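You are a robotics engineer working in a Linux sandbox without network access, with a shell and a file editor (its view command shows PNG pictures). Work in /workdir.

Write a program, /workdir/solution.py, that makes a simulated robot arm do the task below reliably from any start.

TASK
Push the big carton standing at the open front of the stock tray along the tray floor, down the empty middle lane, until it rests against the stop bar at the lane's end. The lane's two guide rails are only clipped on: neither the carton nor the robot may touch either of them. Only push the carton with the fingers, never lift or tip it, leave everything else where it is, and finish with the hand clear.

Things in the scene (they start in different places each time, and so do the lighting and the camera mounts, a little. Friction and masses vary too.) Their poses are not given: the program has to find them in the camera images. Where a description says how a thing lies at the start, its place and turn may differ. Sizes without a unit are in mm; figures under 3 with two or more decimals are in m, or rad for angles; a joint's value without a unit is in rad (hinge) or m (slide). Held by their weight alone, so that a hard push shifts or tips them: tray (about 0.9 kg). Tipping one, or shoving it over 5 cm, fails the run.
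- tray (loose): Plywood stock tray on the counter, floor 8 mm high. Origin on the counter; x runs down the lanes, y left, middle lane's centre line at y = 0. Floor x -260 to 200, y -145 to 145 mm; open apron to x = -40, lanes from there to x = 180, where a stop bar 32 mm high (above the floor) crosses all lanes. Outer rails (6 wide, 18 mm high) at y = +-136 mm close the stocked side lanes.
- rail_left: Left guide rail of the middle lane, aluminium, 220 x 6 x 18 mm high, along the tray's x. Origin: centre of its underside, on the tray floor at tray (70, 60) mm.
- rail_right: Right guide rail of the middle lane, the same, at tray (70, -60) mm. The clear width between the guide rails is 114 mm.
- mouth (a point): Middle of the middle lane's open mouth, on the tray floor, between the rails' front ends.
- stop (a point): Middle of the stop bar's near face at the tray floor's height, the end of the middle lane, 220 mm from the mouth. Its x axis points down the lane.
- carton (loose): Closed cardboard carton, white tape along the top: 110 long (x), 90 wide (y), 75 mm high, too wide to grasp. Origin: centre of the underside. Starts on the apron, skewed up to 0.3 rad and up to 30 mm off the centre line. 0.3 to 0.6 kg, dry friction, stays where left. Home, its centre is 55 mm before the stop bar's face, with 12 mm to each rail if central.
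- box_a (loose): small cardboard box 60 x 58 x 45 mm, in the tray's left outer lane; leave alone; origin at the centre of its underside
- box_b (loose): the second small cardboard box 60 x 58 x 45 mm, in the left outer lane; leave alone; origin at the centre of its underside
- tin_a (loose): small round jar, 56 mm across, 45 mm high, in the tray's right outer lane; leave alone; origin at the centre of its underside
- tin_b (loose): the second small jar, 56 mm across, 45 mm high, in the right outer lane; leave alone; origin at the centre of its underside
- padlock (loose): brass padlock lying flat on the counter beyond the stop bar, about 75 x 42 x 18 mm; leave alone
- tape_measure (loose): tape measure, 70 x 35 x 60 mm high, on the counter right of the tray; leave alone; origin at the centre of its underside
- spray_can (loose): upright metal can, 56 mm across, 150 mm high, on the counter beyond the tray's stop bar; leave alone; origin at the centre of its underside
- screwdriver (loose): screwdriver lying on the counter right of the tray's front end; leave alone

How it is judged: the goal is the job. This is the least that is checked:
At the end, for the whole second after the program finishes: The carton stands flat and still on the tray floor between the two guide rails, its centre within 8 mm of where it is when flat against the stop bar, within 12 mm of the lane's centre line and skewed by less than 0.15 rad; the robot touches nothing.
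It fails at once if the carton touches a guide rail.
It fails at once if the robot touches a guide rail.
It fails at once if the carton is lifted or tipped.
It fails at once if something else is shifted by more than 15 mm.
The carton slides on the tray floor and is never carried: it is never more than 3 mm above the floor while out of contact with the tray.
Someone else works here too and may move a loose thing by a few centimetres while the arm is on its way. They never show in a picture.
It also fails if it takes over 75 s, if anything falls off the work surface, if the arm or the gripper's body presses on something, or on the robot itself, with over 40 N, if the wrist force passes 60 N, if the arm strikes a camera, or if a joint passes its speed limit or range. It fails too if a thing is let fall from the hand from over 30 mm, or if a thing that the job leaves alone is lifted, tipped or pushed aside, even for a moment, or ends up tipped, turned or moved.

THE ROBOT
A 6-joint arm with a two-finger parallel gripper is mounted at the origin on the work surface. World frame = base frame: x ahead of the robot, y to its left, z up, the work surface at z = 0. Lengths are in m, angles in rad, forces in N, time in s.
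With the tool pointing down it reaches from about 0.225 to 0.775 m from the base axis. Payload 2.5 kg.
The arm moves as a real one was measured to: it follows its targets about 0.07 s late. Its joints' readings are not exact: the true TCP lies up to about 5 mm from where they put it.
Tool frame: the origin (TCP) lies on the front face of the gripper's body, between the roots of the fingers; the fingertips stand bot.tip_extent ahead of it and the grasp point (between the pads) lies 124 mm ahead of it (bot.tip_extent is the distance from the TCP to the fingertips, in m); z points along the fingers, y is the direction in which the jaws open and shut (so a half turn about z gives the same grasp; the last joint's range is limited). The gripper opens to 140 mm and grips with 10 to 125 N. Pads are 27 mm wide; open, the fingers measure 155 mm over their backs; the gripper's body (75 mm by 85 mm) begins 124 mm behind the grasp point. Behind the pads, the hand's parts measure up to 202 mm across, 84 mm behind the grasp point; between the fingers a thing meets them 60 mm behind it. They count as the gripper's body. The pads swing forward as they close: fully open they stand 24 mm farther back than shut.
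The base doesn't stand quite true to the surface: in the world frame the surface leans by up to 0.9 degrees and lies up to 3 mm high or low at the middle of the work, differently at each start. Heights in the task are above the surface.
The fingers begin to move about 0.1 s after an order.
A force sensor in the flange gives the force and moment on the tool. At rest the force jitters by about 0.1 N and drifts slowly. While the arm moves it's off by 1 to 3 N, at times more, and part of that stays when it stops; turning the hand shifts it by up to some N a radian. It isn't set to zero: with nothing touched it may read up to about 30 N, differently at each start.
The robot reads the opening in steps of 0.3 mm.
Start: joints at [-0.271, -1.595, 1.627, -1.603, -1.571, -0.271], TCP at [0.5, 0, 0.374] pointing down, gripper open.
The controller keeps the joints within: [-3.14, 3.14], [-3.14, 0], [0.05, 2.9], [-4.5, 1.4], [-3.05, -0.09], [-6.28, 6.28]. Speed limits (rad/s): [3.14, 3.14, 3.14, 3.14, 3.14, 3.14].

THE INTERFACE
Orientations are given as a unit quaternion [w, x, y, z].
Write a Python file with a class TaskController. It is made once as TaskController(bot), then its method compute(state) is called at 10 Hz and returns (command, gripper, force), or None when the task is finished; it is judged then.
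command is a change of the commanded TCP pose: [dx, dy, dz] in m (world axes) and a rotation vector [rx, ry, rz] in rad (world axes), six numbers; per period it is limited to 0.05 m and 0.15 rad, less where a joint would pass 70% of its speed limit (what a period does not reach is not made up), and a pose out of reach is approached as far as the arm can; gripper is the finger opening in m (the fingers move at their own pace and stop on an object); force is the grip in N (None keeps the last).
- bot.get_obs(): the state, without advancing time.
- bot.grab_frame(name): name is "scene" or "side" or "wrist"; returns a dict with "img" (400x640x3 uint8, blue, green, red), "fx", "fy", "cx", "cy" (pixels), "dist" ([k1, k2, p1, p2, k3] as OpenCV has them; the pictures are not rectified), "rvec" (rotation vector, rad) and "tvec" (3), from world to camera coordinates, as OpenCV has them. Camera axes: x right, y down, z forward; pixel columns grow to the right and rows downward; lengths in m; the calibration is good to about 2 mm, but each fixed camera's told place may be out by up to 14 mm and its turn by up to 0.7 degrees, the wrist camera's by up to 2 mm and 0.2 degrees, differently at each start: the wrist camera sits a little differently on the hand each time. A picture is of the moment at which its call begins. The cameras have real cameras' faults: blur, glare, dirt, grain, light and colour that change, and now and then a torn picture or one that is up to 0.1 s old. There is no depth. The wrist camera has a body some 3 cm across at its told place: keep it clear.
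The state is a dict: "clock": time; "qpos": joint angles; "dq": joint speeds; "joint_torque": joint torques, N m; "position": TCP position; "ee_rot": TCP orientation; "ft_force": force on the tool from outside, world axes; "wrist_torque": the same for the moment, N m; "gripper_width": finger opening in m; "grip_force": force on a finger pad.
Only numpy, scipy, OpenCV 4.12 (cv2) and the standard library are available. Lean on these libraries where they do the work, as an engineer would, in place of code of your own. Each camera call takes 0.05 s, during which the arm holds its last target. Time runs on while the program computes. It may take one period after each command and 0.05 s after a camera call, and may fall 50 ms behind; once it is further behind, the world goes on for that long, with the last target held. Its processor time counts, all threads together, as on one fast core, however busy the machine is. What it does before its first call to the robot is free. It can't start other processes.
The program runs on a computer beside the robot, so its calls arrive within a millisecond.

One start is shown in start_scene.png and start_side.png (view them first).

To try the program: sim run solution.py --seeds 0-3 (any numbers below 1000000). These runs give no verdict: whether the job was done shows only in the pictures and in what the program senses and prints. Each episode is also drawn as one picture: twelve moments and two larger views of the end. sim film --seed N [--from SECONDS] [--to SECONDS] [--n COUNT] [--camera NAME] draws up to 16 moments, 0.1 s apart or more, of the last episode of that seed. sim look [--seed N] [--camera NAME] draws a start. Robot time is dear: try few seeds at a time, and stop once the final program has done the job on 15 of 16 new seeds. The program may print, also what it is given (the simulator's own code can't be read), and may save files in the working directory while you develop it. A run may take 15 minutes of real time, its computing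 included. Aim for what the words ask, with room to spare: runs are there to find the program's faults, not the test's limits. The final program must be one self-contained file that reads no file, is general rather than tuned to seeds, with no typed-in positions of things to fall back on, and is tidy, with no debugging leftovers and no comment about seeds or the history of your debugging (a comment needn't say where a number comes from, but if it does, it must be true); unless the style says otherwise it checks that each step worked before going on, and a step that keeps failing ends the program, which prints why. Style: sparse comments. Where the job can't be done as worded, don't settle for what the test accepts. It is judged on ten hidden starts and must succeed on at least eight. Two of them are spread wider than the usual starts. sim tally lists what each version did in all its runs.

View /workdir/start_scene.png

View /workdir/start_side.png

```bash
cd /workdir; ls -la; sim --help; sim run --help; sim look --help; sim film --help; nproc; python3 -c "import cv2,scipy;print(cv2.__version__,scipy.__version__)"
```

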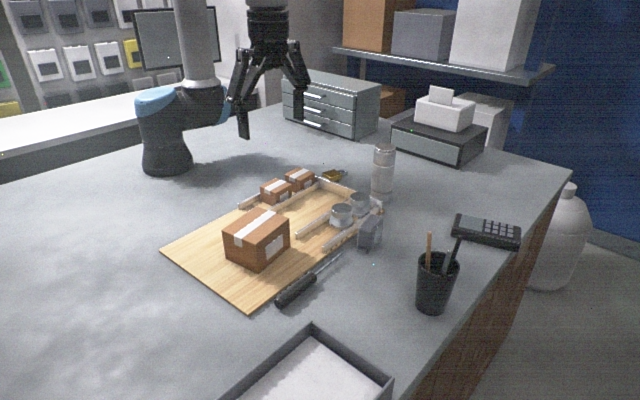

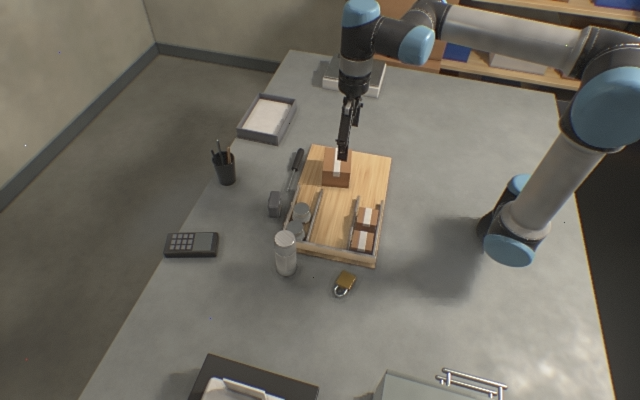

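```text
total 704
drwxr-xr-x  3 agent agent   4096 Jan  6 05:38 .
drwxr-xr-x 23 root  root    4096 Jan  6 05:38 ..
drwxr-xr-x  2 agent agent   4096 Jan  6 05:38 pics
-rw-r--r--  1 agent agent 404478 Jan  1  1970 start_scene.png
-rw-r--r--  1 agent agent 301670 Jan  1  1970 start_side.png
usage: sim [-h] {run,look,film,tally} ...

positional arguments:
  {run,look,film,tally}

options:
  -h, --help            show this help message and exit
usage: sim run [-h] [--seeds SEEDS] [--film] program

positional arguments:
  program

options:
  -h, --help     show this help message and exit
  --seeds SEEDS
  --film
usage: sim look [-h] [--seed SEED] [--camera CAMERA]

options:
  -h, --help       show this help message and exit
  --seed SEED
  --camera CAMERA
usage: sim film [-h] [--seed SEED] [--from START] [--to STOP] [--n N]
                [--camera CAMERA]

options:
  -h, --help       show this help message and exit
  --seed SEED
  --from START
  --to STOP
  --n N
  --camera CAMERA
4
4.12.0 1.16.1
```

```bash
cd /workdir; for s in 0 1 2 3 4 5; do for c in scene side wrist; do sim look --seed $s --camera $c; done; done; ls pics
```

```text
picture: /workdir/pics/look_1.png
picture: /workdir/pics/look_2.png
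picture: /workdir/pics/look_3.png
picture: /workdir/pics/look_4.png
picture: /workdir/pics/look_5.png
picture: /workdir/pics/look_6.png
picture: /workdir/pics/look_7.png
picture: /workdir/pics/look_8.png
picture: /workdir/pics/look_9.png
picture: /workdir/pics/look_10.png
picture: /workdir/pics/look_11.png
picture: /workdir/pics/look_12.png
picture: /workdir/pics/look_13.png
picture: /workdir/pics/look_14.png
picture: /workdir/pics/look_15.png
picture: /workdir/pics/look_16.png
picture: /workdir/pics/look_17.png
picture: /workdir/pics/look_18.png
look_1.png
look_10.png
look_11.png
look_12.png
look_13.png
look_14.png
look_15.png
look_16.png
look_17.png
look_18.png
look_2.png
look_3.png
look_4.png
look_5.png
look_6.png
look_7.png
look_8.png
look_9.png
```

```bash
cd /workdir; python3 -c "
import cv2,numpy as np
for k in range(2):
  cv2.imwrite(f'm{k}.png',np.vstack([np.hstack([cv2.imread(f'pics/look_{3*s+c+1}.png') for c in range(3)]) for s in range(3*k,3*k+3)]))
"
```

View /workdir/m0.png

View /workdir/m1.png

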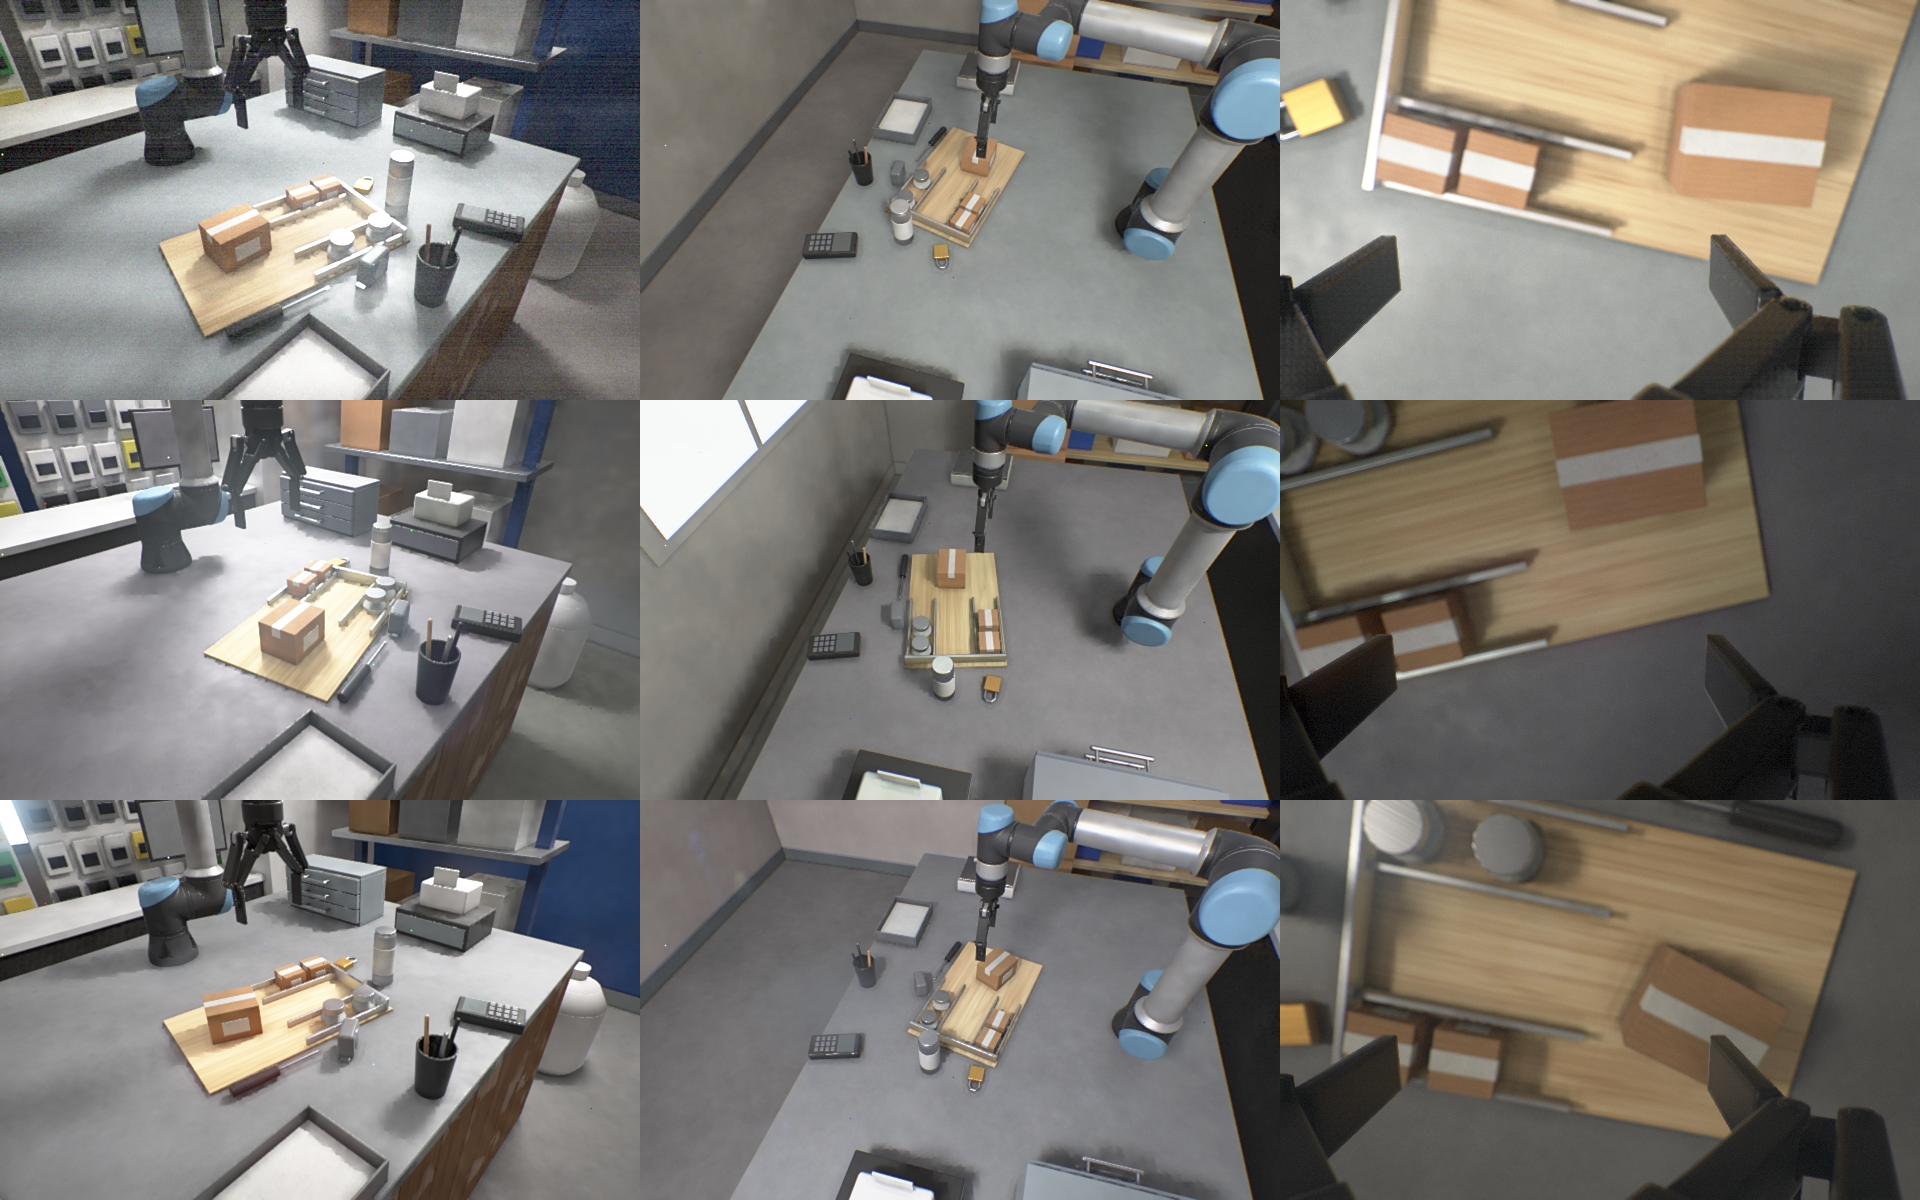

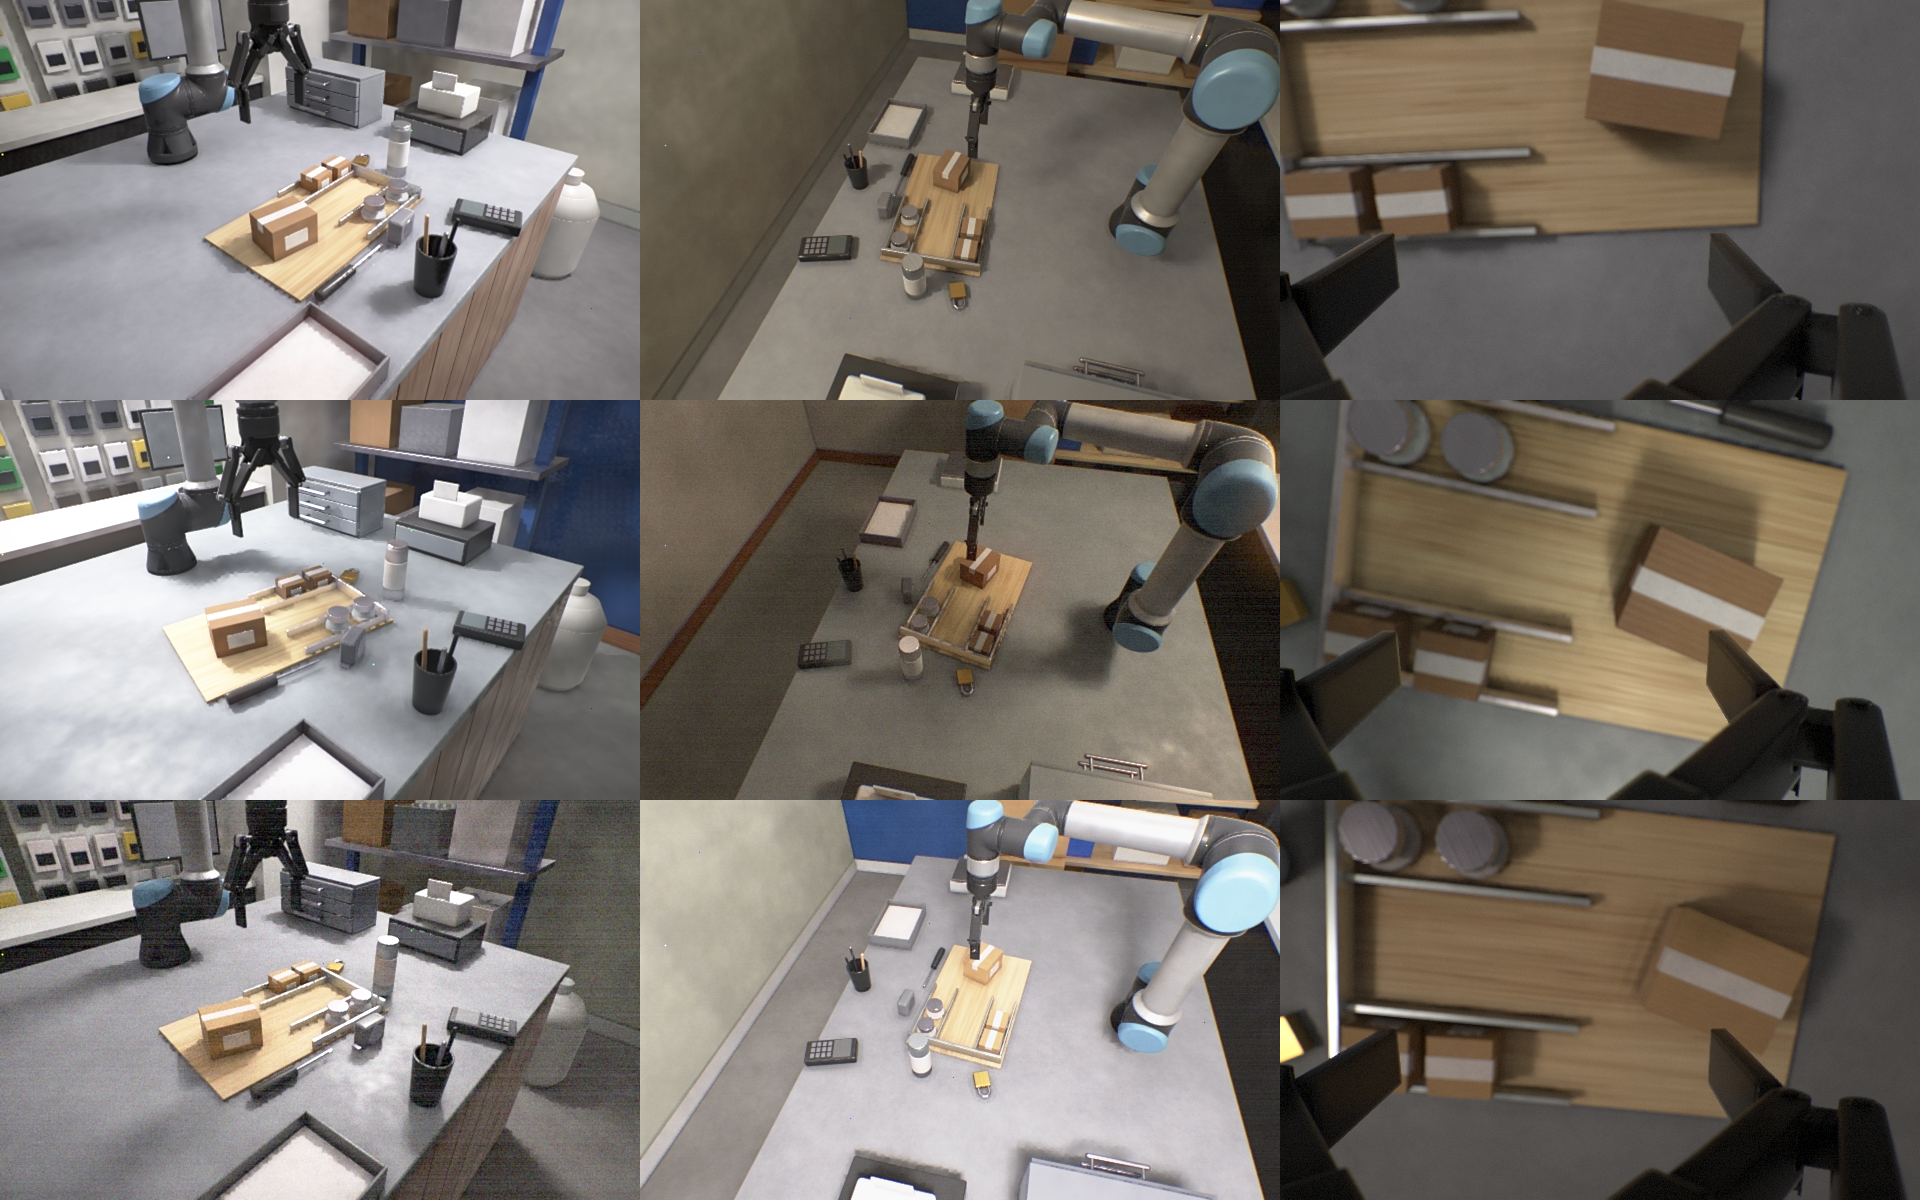

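```bash
cd /workdir; mkdir -p data; cat > explore.py <<'E'
import numpy as np, cv2, pickle, time
from scipy.spatial.transform import Rotation as Rot
def R_of(s):
    q=np.asarray(s['ee_rot']); return Rot.from_quat([q[1],q[2],q[3],q[0]])
class TaskController:
    def __init__(s,bot):
        s.bot=bot; s.g=s.run(); s.log=[]
    def compute(s,st):
        s.st=st
        return next(s.g,None)
    def snap(s,tag,names=('wrist',)):
        for n in names:
            f=s.bot.grab_frame(n); s.log.append((tag,n,f,s.bot.get_obs()))
    def go(s,p,R,w,n):
        dp=(np.array(p)-s.p)/n; dr=(R*s.R.inv()).as_rotvec()/n
        for i in range(n): yield (np.r_[dp,dr],w,20)
        s.p=np.array(p); s.R=R
        for i in range(5): yield (np.zeros(6),w,20)
    def run(s):
        s.p=np.array(s.st['position']); s.R=R0=R_of(s.st)
        print(s.st, s.bot.tip_extent, R0.as_matrix())
        s.snap('start',('wrist','scene','side'))
        for t,n,f,st in s.log:
            Rc=cv2.Rodrigues(np.array(f['rvec']))[0]; C=-Rc.T@np.ravel(f['tvec'])
            print(n,{k:v for k,v in f.items() if k!='img'},C)
            if n=='wrist': print(R0.inv().apply(C-s.p), R0.as_matrix().T@Rc.T)
        yield from s.go([.48,-0.02,.50],R0,.14,10); s.snap('high')
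        R1=Rot.from_euler('z',np.pi/2)*R0
        yield from s.go([.53,-0.13,.45],R1,.06,16); s.snap('high90')
        yield from s.go([.53,-0.2,.30],R1,.06,12); s.snap('low90',('wrist','scene','side'))
        print(s.st)
        pickle.dump(s.log,open(f'data/ex_{time.time():.3f}.pkl','wb'))
E
sim run explore.py --seeds 0-5; ls data
```

```text
seed 0: ran (7.0 s)
  peaks (forces smoothed over 0.04 s; joint_speed as a share of its limit): {'wrist_N': 1.88, 'joint_speed': 0.35}
  printed:
    {'clock': 0.0, 'qpos': array([-0.27132 , -1.594512,  1.627236, -1.603488, -1.5708  , -0.271344]), 'dq': array([ 0.00153268, -0.00100216, -0.00324931, -0.00128521, -0.00280441,
           -0.00014122]), 'joint_torque': array([-2.11818429e-01, -2.26954678e+01, -2.36996291e+01, -2.64768415e+00,
           -2.36237665e-02,  5.40243157e-03]), 'position': array([ 4.99995918e-01, -1.38475108e-06,  3.74285737e-01]), 'ee_rot': array([-2.56262204e-06,  1.00000000e+00,  1.20000297e-05, -1.60642925e-05]), 'ft_force': array([ 2.46051308,  4.06401411, -6.76479667]), 'wrist_torque': array([ 0.07639926, -0.06832667, -0.0118529 ]), 'grip_force': 0.0, 'gripper_width': 0.140032} 0.1431 [[ 9.99999999e-01  2.39999770e-05 -3.21286465e-05]
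     [ 2.40001417e-05 -1.00000000e+00  5.12485854e-06]
     [-3.21285235e-05 -5.12562962e-06 -9.99999999e-01]]
    wrist {'fx': 462.7, 'fy': 462.66, 'cx': 318.3, 'cy': 201.79, 'dist': array([ 0.009  , -0.05679,  0.00047, -0.00112,  0.03785]), 'rvec': array([-2.10996371,  2.11068516,  0.22216355]), 'tvec': array([-0.01972345,  0.46305409,  0.56392987])} [ 0.5705512  -0.01965043  0.45487381]
    [ 0.07055222  0.01965033 -0.08059044] [[-3.10964785e-04 -9.77983052e-01 -2.08684100e-01]
     [ 9.99999814e-01 -4.13795988e-04  4.49103388e-04]
     [-5.25568145e-04 -2.08683921e-01  9.77982998e-01]]
    scene {'fx': 391.97, 'fy': 391.51, 'cx': 324.31, 'cy': 203.04, 'dist': array([-5.293e-02,  5.821e-02,  7.000e-05,  2.400e-04, -1.911e-02]), 'rvec': array([ 2.01578051,  0.7786005 , -0.41997445]), 'tvec': array([-0.47768669, -0.12932996,  1.21778617])} [ 1.08778189 -0.50106217  0.54183136]
    side {'fx': 393.66, 'fy': 392.64, 'cx': 311.07, 'cy': 201.75, 'dist': array([-0.05142,  0.05377, -0.00019,  0.00067, -0.01749]), 'rvec': array([ 0.36535048, -2.87759352,  1.02117849]), 'tvec': array([0.57370976, 0.07534892, 1.19490185])} [0.40297984 0.8157855  0.96680508]
    {'clock': 5.55, 'qpos': array([-0.59964 , -1.412316,  1.62282 , -1.781268, -1.570764, -2.170404]), 'dq': array([ 0.00074798,  0.00025173, -0.00242804,  0.00087125,  0.00030293,
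            0.00132706]), 'joint_torque': array([-2.86169737e-01, -3.04614190e+01, -2.32487450e+01, -2.63280151e+00,
           -1.81368811e-02,  8.73016892e-03]), 'position': array([ 0.53001319, -0.1999954 ,  0.29999528]), 'ee_rot': array([-1.88707845e-05,  7.07118210e-01,  7.07095351e-01,  1.28997801e-05]), 'ft_force': array([-3.6072207 ,  0.13961379, -6.48376977]), 'wrist_torque': array([-0.00898453,  0.04756578,  0.00679198]), 'grip_force': 0.0, 'gripper_width': 0.059904}
seed 1: ran (7.0 s)
  peaks (forces smoothed over 0.04 s; joint_speed as a share of its limit): {'wrist_N': 1.9, 'joint_speed': 0.35}
  printed:
    {'clock': 0.0, 'qpos': array([-0.271296, -1.594488,  1.6272  , -1.603512, -1.5708  , -0.271284]), 'dq': array([-0.00054759,  0.00057036, -0.00233645, -0.00043773,  0.00371019,
            0.00282921]), 'joint_torque': array([-8.69231870e-02, -2.23131874e+01, -2.37177477e+01, -2.66351591e+00,
            1.44501362e-02,  1.26115418e-02]), 'position': array([5.00012853e-01, 5.90442237e-06, 3.74294280e-01]), 'ee_rot': array([ 2.26159328e-06,  1.00000000e+00, -6.00000337e-06,  1.27726806e-06]), 'ft_force': array([ 0.42145071, -4.34854477, -1.75718874]), 'wrist_torque': array([-0.00088072,  0.03461821, -0.06222535]), 'grip_force': 0.0, 'gripper_width': 0.140032} 0.1431 [[ 1.00000000e+00 -1.20000125e-05  2.55450898e-06]
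     [-1.20000010e-05 -1.00000000e+00 -4.52320189e-06]
     [ 2.55456326e-06  4.52317124e-06 -1.00000000e+00]]
    wrist {'fx': 462.7, 'fy': 462.66, 'cx': 318.3, 'cy': 201.79, 'dist': array([ 0.009  , -0.05679,  0.00047, -0.00112,  0.03785]), 'rvec': array([-2.10996362,  2.11068505,  0.22216334]), 'tvec': array([-0.01972315,  0.46305358,  0.56393206])} [ 0.57055117 -0.01965002  0.45487606]
    [ 0.07053876  0.01965544 -0.08058151] [[-2.74917800e-04 -9.77975825e-01 -2.08718018e-01]
     [ 9.99999829e-01 -3.76590571e-04  4.47391760e-04]
     [-5.16139563e-04 -2.08717859e-01  9.77975761e-01]]
    scene {'fx': 391.97, 'fy': 391.51, 'cx': 324.31, 'cy': 203.04, 'dist': array([-5.293e-02,  5.821e-02,  7.000e-05,  2.400e-04, -1.911e-02]), 'rvec': array([ 1.98433192,  0.74624593, -0.43120636]), 'tvec': array([-0.48930327, -0.1257962 ,  1.2092292 ])} [ 1.10002912 -0.51518931  0.49192839]
    side {'fx': 393.66, 'fy': 392.64, 'cx': 311.07, 'cy': 201.75, 'dist': array([-0.05142,  0.05377, -0.00019,  0.00067, -0.01749]), 'rvec': array([ 0.29945565, -2.88169143,  1.02892084]), 'tvec': array([0.57527873, 0.04867644, 1.22100184])} [0.41462062 0.83812971 0.9745711 ]
    {'clock': 5.55, 'qpos': array([-0.599664, -1.412376,  1.62288 , -1.781328, -1.5708  , -2.170488]), 'dq': array([-0.00203369,  0.00160681, -0.00015617, -0.00262399,  0.00259425,
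           -0.00133485]), 'joint_torque': array([ 7.49583798e-02, -3.02606683e+01, -2.32961993e+01, -2.63558777e+00,
            6.56980825e-03,  1.30825776e-02]), 'position': array([ 0.52999347, -0.20000668,  0.3000053 ]), 'ee_rot': array([1.39377983e-05, 7.07096997e-01, 7.07116565e-01, 7.49971812e-07]), 'ft_force': array([ 1.3871987 ,  1.11224782, -0.939483  ]), 'wrist_torque': array([-0.01505306, -0.00175052, -0.01144037]), 'grip_force': 0.0, 'gripper_width': 0.059904}
seed 2: ran (7.0 s)
  peaks (forces smoothed over 0.04 s; joint_speed as a share of its limit): {'wrist_N': 1.89, 'joint_speed': 0.35}
  printed:
    {'clock': 0.0, 'qpos': array([-0.271272, -1.594488,  1.627212, -1.6035  , -1.570812, -0.271272]), 'dq': array([-0.00078615, -0.0012704 ,  0.00259682,  0.00096015,  0.00273967,
           -0.00237075]), 'joint_torque': array([-2.39051877e-01, -2.28207312e+01, -2.36931983e+01, -2.64351295e+00,
           -2.76323117e-02, -9.82476467e-03]), 'position': array([5.00007417e-01, 1.69159994e-05, 3.74287179e-01]), 'ee_rot': array([ 4.82666965e-06,  1.00000000e+00,  7.96459407e-11, -1.18916041e-05]), 'ft_force': array([-0.18991236, -1.26718826, -5.93156341]), 'wrist_torque': array([ 0.10040383, -0.00875323,  0.00051028]), 'grip_force': 0.0, 'gripper_width': 0.140032} 0.1431 [[ 1.00000000e+00  2.74085570e-10 -2.37832081e-05]
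     [ 4.44981924e-11 -1.00000000e+00 -9.65333930e-06]
     [-2.37832081e-05  9.65333930e-06 -1.00000000e+00]]
    wrist {'fx': 462.7, 'fy': 462.66, 'cx': 318.3, 'cy': 201.79, 'dist': array([ 0.009  , -0.05679,  0.00047, -0.00112,  0.03785]), 'rvec': array([-2.10996366,  2.11068507,  0.22216298]), 'tvec': array([-0.01972   ,  0.46305085,  0.56393261])} [ 0.57054853 -0.01964678  0.45487727]
    [ 0.0705392   0.01966447 -0.08059158] [[-2.86900904e-04 -9.77981354e-01 -2.08692090e-01]
     [ 9.99999828e-01 -3.87257763e-04  4.40026341e-04]
     [-5.11155189e-04 -2.08691928e-01  9.77981297e-01]]
    scene {'fx': 391.97, 'fy': 391.51, 'cx': 324.31, 'cy': 203.04, 'dist': array([-5.293e-02,  5.821e-02,  7.000e-05,  2.400e-04, -1.911e-02]), 'rvec': array([ 2.01716149,  0.78308089, -0.44381385]), 'tvec': array([-0.47486072, -0.1472401 ,  1.214919  ])} [ 1.10300439 -0.48932043  0.516863  ]
    side {'fx': 393.66, 'fy': 392.64, 'cx': 311.07, 'cy': 201.75, 'dist': array([-0.05142,  0.05377, -0.00019,  0.00067, -0.01749]), 'rvec': array([ 0.35463046, -2.85714262,  1.00722184]), 'tvec': array([0.60175058, 0.07329521, 1.22328554])} [0.39837372 0.83578381 1.00332809]
    {'clock': 5.55, 'qpos': array([-0.599676, -1.412376,  1.622868, -1.781268, -1.570812, -2.170488]), 'dq': array([-6.46870301e-04,  3.21269413e-05, -1.22621050e-03, -1.61306639e-03,
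            4.82675609e-06,  1.88555866e-03]), 'joint_torque': array([-3.78397407e-01, -3.04989860e+01, -2.32605228e+01, -2.63694256e+00,
           -1.23132468e-02,  3.48751048e-03]), 'position': array([ 0.52998257, -0.20001014,  0.3000051 ]), 'ee_rot': array([-8.54161590e-06,  7.07101240e-01,  7.07112322e-01, -9.57850641e-06]), 'ft_force': array([-0.85072459, -0.29345827, -5.59171664]), 'wrist_torque': array([0.01092097, 0.07786217, 0.00385926]), 'grip_force': 0.0, 'gripper_width': 0.059904}
seed 3: ran (7.0 s)
  peaks (forces smoothed over 0.04 s; joint_speed as a share of its limit): {'wrist_N': 1.88, 'joint_speed': 0.35}
  printed:
    {'clock': 0.0, 'qpos': array([-0.271284, -1.594488,  1.6272  , -1.6035  , -1.570764, -0.271296]), 'dq': array([-0.00188162,  0.001333  , -0.00036052,  0.00289243, -0.00142958,
           -0.00110412]), 'joint_torque': array([ 2.91535398e-02, -2.34154717e+01, -2.36586976e+01, -2.60245970e+00,
           -1.64641963e-02, -1.93613017e-03]), 'position': array([5.00012469e-01, 1.95134117e-05, 3.74293081e-01]), 'ee_rot': array([-1.66879218e-05,  1.00000000e+00,  5.99993270e-06,  3.20252613e-07]), 'ft_force': array([2.06240835, 0.30923414, 0.81280325]), 'wrist_torque': array([-0.00791121, -0.03131794,  0.01410789]), 'grip_force': 0.0, 'gripper_width': 0.140032} 0.1431 [[ 1.00000000e+00  1.19998761e-05  6.40304973e-07]
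     [ 1.19998547e-05 -9.99999999e-01  3.33758474e-05]
     [ 6.40705478e-07 -3.33758397e-05 -9.99999999e-01]]
    wrist {'fx': 462.7, 'fy': 462.66, 'cx': 318.3, 'cy': 201.79, 'dist': array([ 0.009  , -0.05679,  0.00047, -0.00112,  0.03785]), 'rvec': array([-2.10996374,  2.11068485,  0.22216339]), 'tvec': array([-0.01972238,  0.46305294,  0.5639311 ])} [ 0.57055038 -0.01964917  0.45487522]
    [ 0.07053772  0.01966684 -0.08058275] [[-2.98764008e-04 -9.77976202e-01 -2.08716218e-01]
     [ 9.99999802e-01 -4.07819842e-04  4.79474727e-04]
     [-5.54033488e-04 -2.08716033e-01  9.77976130e-01]]
    scene {'fx': 391.97, 'fy': 391.51, 'cx': 324.31, 'cy': 203.04, 'dist': array([-5.293e-02,  5.821e-02,  7.000e-05,  2.400e-04, -1.911e-02]), 'rvec': array([ 2.02824001,  0.79704395, -0.42079994]), 'tvec': array([-0.47353883, -0.16954853,  1.2169524 ])} [ 1.09839034 -0.49981543  0.52695549]
    side {'fx': 393.66, 'fy': 392.64, 'cx': 311.07, 'cy': 201.75, 'dist': array([-0.05142,  0.05377, -0.00019,  0.00067, -0.01749]), 'rvec': array([ 0.32815936, -2.83478869,  1.07730546]), 'tvec': array([0.56356207, 0.08057229, 1.20761698])} [0.36778153 0.85120368 0.9605321 ]
    {'clock': 5.55, 'qpos': array([-0.599664, -1.412388,  1.622844, -1.78128 , -1.5708  , -2.170464]), 'dq': array([-0.0001922 ,  0.00157854, -0.00188165,  0.00170051, -0.00198214,
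            0.00126612]), 'joint_torque': array([-1.96520785e-01, -3.10371793e+01, -2.31408370e+01, -2.60604924e+00,
           -1.43814042e-02, -5.09063204e-03]), 'position': array([ 0.52999256, -0.20000606,  0.30002451]), 'ee_rot': array([1.39377893e-05, 7.07105482e-01, 7.07108080e-01, 7.50139066e-07]), 'ft_force': array([ 0.78160947,  0.27372476, -0.34120096]), 'wrist_torque': array([-0.0113835 , -0.01497238, -0.01862286]), 'grip_force': 0.0, 'gripper_width': 0.059904}
seed 4: ran (7.0 s)
  peaks (forces smoothed over 0.04 s; joint_speed as a share of its limit): {'wrist_N': 1.88, 'joint_speed': 0.35}
  printed:
    {'clock': 0.0, 'qpos': array([-0.271296, -1.594488,  1.627212, -1.603476, -1.570788, -0.271308]), 'dq': array([-0.00040879,  0.0007804 , -0.00027983, -0.00196447, -0.00085961,
            0.00096553]), 'joint_torque': array([-9.64440924e-03, -2.25070928e+01, -2.37178618e+01, -2.65279028e+00,
           -1.00302320e-02, -7.40886157e-03]), 'position': array([5.00004066e-01, 1.08492227e-05, 3.74284779e-01]), 'ee_rot': array([-9.95059312e-06,  1.00000000e+00,  5.99990772e-06, -2.02369899e-05]), 'ft_force': array([-5.49296951, -0.74826987, -1.49550835]), 'wrist_torque': array([-0.01077546,  0.14896897, -0.01371372]), 'grip_force': 0.0, 'gripper_width': 0.140032} 0.1431 [[ 9.99999999e-01  1.19994127e-05 -4.04740992e-05]
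     [ 1.20002182e-05 -1.00000000e+00  1.99009434e-05]
     [-4.04738604e-05 -1.99014291e-05 -9.99999999e-01]]
    wrist {'fx': 462.7, 'fy': 462.66, 'cx': 318.3, 'cy': 201.79, 'dist': array([ 0.009  , -0.05679,  0.00047, -0.00112,  0.03785]), 'rvec': array([-2.10996387,  2.11068482,  0.22216329]), 'tvec': array([-0.01972408,  0.46305438,  0.56393255])} [ 0.57055204 -0.01965082  0.45487639]
    [ 0.07054448  0.01966091 -0.08059485] [[-2.98711212e-04 -9.77984801e-01 -2.08675918e-01]
     [ 9.99999809e-01 -4.04932810e-04  4.66306701e-04]
     [-5.40540593e-04 -2.08675739e-01  9.77984736e-01]]
    scene {'fx': 391.97, 'fy': 391.51, 'cx': 324.31, 'cy': 203.04, 'dist': array([-5.293e-02,  5.821e-02,  7.000e-05,  2.400e-04, -1.911e-02]), 'rvec': array([ 1.99674837,  0.77910729, -0.47202717]), 'tvec': array([-0.4688052 , -0.09994937,  1.22564531])} [ 1.10760508 -0.47348502  0.530092  ]
    side {'fx': 393.66, 'fy': 392.64, 'cx': 311.07, 'cy': 201.75, 'dist': array([-0.05142,  0.05377, -0.00019,  0.00067, -0.01749]), 'rvec': array([ 0.28454672, -2.90993255,  1.01668589]), 'tvec': array([0.55412091, 0.06098987, 1.2281491 ])} [0.42651134 0.81005139 0.99046695]
    {'clock': 5.55, 'qpos': array([-0.599664, -1.41234 ,  1.622832, -1.78128 , -1.570812, -2.170464]), 'dq': array([ 0.00236963, -0.0011049 , -0.00210612, -0.00230591,  0.00245676,
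            0.00052004]), 'joint_torque': array([ 1.11982578e-01, -3.04207065e+01, -2.32521235e+01, -2.65361995e+00,
            5.91696953e-03,  6.07663319e-03]), 'position': array([ 0.52999943, -0.20001367,  0.30000389]), 'ee_rot': array([-2.64463582e-06,  7.07105482e-01,  7.07108080e-01, -8.47066227e-06]), 'ft_force': array([-1.70515894, -0.81970888, -1.3047819 ]), 'wrist_torque': array([ 0.00141824,  0.06606637, -0.01167444]), 'grip_force': 0.0, 'gripper_width': 0.059904}
seed 5: ran (7.0 s)
  peaks (forces smoothed over 0.04 s; joint_speed as a share of its limit): {'wrist_N': 1.87, 'joint_speed': 0.35}
  printed:
    {'clock': 0.0, 'qpos': array([-0.271284, -1.594512,  1.6272  , -1.603536, -1.570788, -0.271332]), 'dq': array([ 0.0014059 ,  0.00368291, -0.00053896, -0.00368608,  0.00198105,
           -0.00051203]), 'joint_torque': array([-3.34780283e-01, -2.27064456e+01, -2.37192437e+01, -2.63850286e+00,
           -4.65743793e-02,  6.31916186e-03]), 'position': array([5.00013255e-01, 1.42934314e-05, 3.74308242e-01]), 'ee_rot': array([2.91289284e-06, 9.99999999e-01, 2.40001076e-05, 2.60072868e-05]), 'ft_force': array([ 0.65330724, -4.67942614, -1.01501034]), 'wrist_torque': array([-0.33631271, -0.06946584,  0.08722916]), 'grip_force': 0.0, 'gripper_width': 0.140032} 0.1431 [[ 9.99999997e-01  4.80000636e-05  5.20147133e-05]
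     [ 4.80003666e-05 -9.99999999e-01 -5.82453732e-06]
     [ 5.20144337e-05  5.82703403e-06 -9.99999999e-01]]
    wrist {'fx': 462.7, 'fy': 462.66, 'cx': 318.3, 'cy': 201.79, 'dist': array([ 0.009  , -0.05679,  0.00047, -0.00112,  0.03785]), 'rvec': array([-2.10996353,  2.11068525,  0.22216291]), 'tvec': array([-0.01972014,  0.46305104,  0.56393137])} [ 0.57054843 -0.019647    0.45487605]
    [ 0.07053842  0.01966515 -0.08056403] [[-3.35009574e-04 -9.77965526e-01 -2.08766182e-01]
     [ 9.99999811e-01 -4.35148489e-04  4.33742233e-04]
     [-5.15029239e-04 -2.08765997e-01  9.77965487e-01]]
    scene {'fx': 391.97, 'fy': 391.51, 'cx': 324.31, 'cy': 203.04, 'dist': array([-5.293e-02,  5.821e-02,  7.000e-05,  2.400e-04, -1.911e-02]), 'rvec': array([ 1.99528881,  0.77799767, -0.41071462]), 'tvec': array([-0.48712111, -0.14100561,  1.21538118])} [ 1.09792683 -0.51039663  0.51804722]
    side {'fx': 393.66, 'fy': 392.64, 'cx': 311.07, 'cy': 201.75, 'dist': array([-0.05142,  0.05377, -0.00019,  0.00067, -0.01749]), 'rvec': array([ 0.30299926, -2.85709075,  1.01415394]), 'tvec': array([0.57318303, 0.06322721, 1.21250154])} [0.38142293 0.82050638 0.99195882]
    {'clock': 5.55, 'qpos': array([-0.599664, -1.41234 ,  1.62288 , -1.781304, -1.570776, -2.170488]), 'dq': array([ 0.00188104,  0.00058182, -0.00037689, -0.00379686, -0.0021499 ,
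           -0.00047122]), 'joint_torque': array([-4.38750583e-01, -3.03418940e+01, -2.32518091e+01, -2.66259828e+00,
           -2.51067010e-02, -1.69628520e-02]), 'position': array([ 0.52999628, -0.20000277,  0.29998309]), 'ee_rot': array([-1.77621608e-05,  7.07096997e-01,  7.07116565e-01,  7.00397811e-06]), 'ft_force': array([ 0.35712716, -7.39041911, -0.8083401 ]), 'wrist_torque': array([-0.44301219, -0.03517315,  0.2531576 ]), 'grip_force': 0.0, 'gripper_width': 0.059904}
seed 0 drawn, picture: /workdir/pics/film_6_0.png
seed 1 drawn, picture: /workdir/pics/film_6_1.png
seed 2 drawn, picture: /workdir/pics/film_6_2.png
seed 3 drawn, picture: /workdir/pics/film_6_3.png
seed 4 drawn, picture: /workdir/pics/film_6_4.png
seed 5 drawn, picture: /workdir/pics/film_6_5.png
6 run
ex_1799214070.220.pkl
ex_1799214070.544.pkl
ex_1799214071.462.pkl
ex_1799214072.629.pkl
ex_1799214084.783.pkl
ex_1799214085.396.pkl
```

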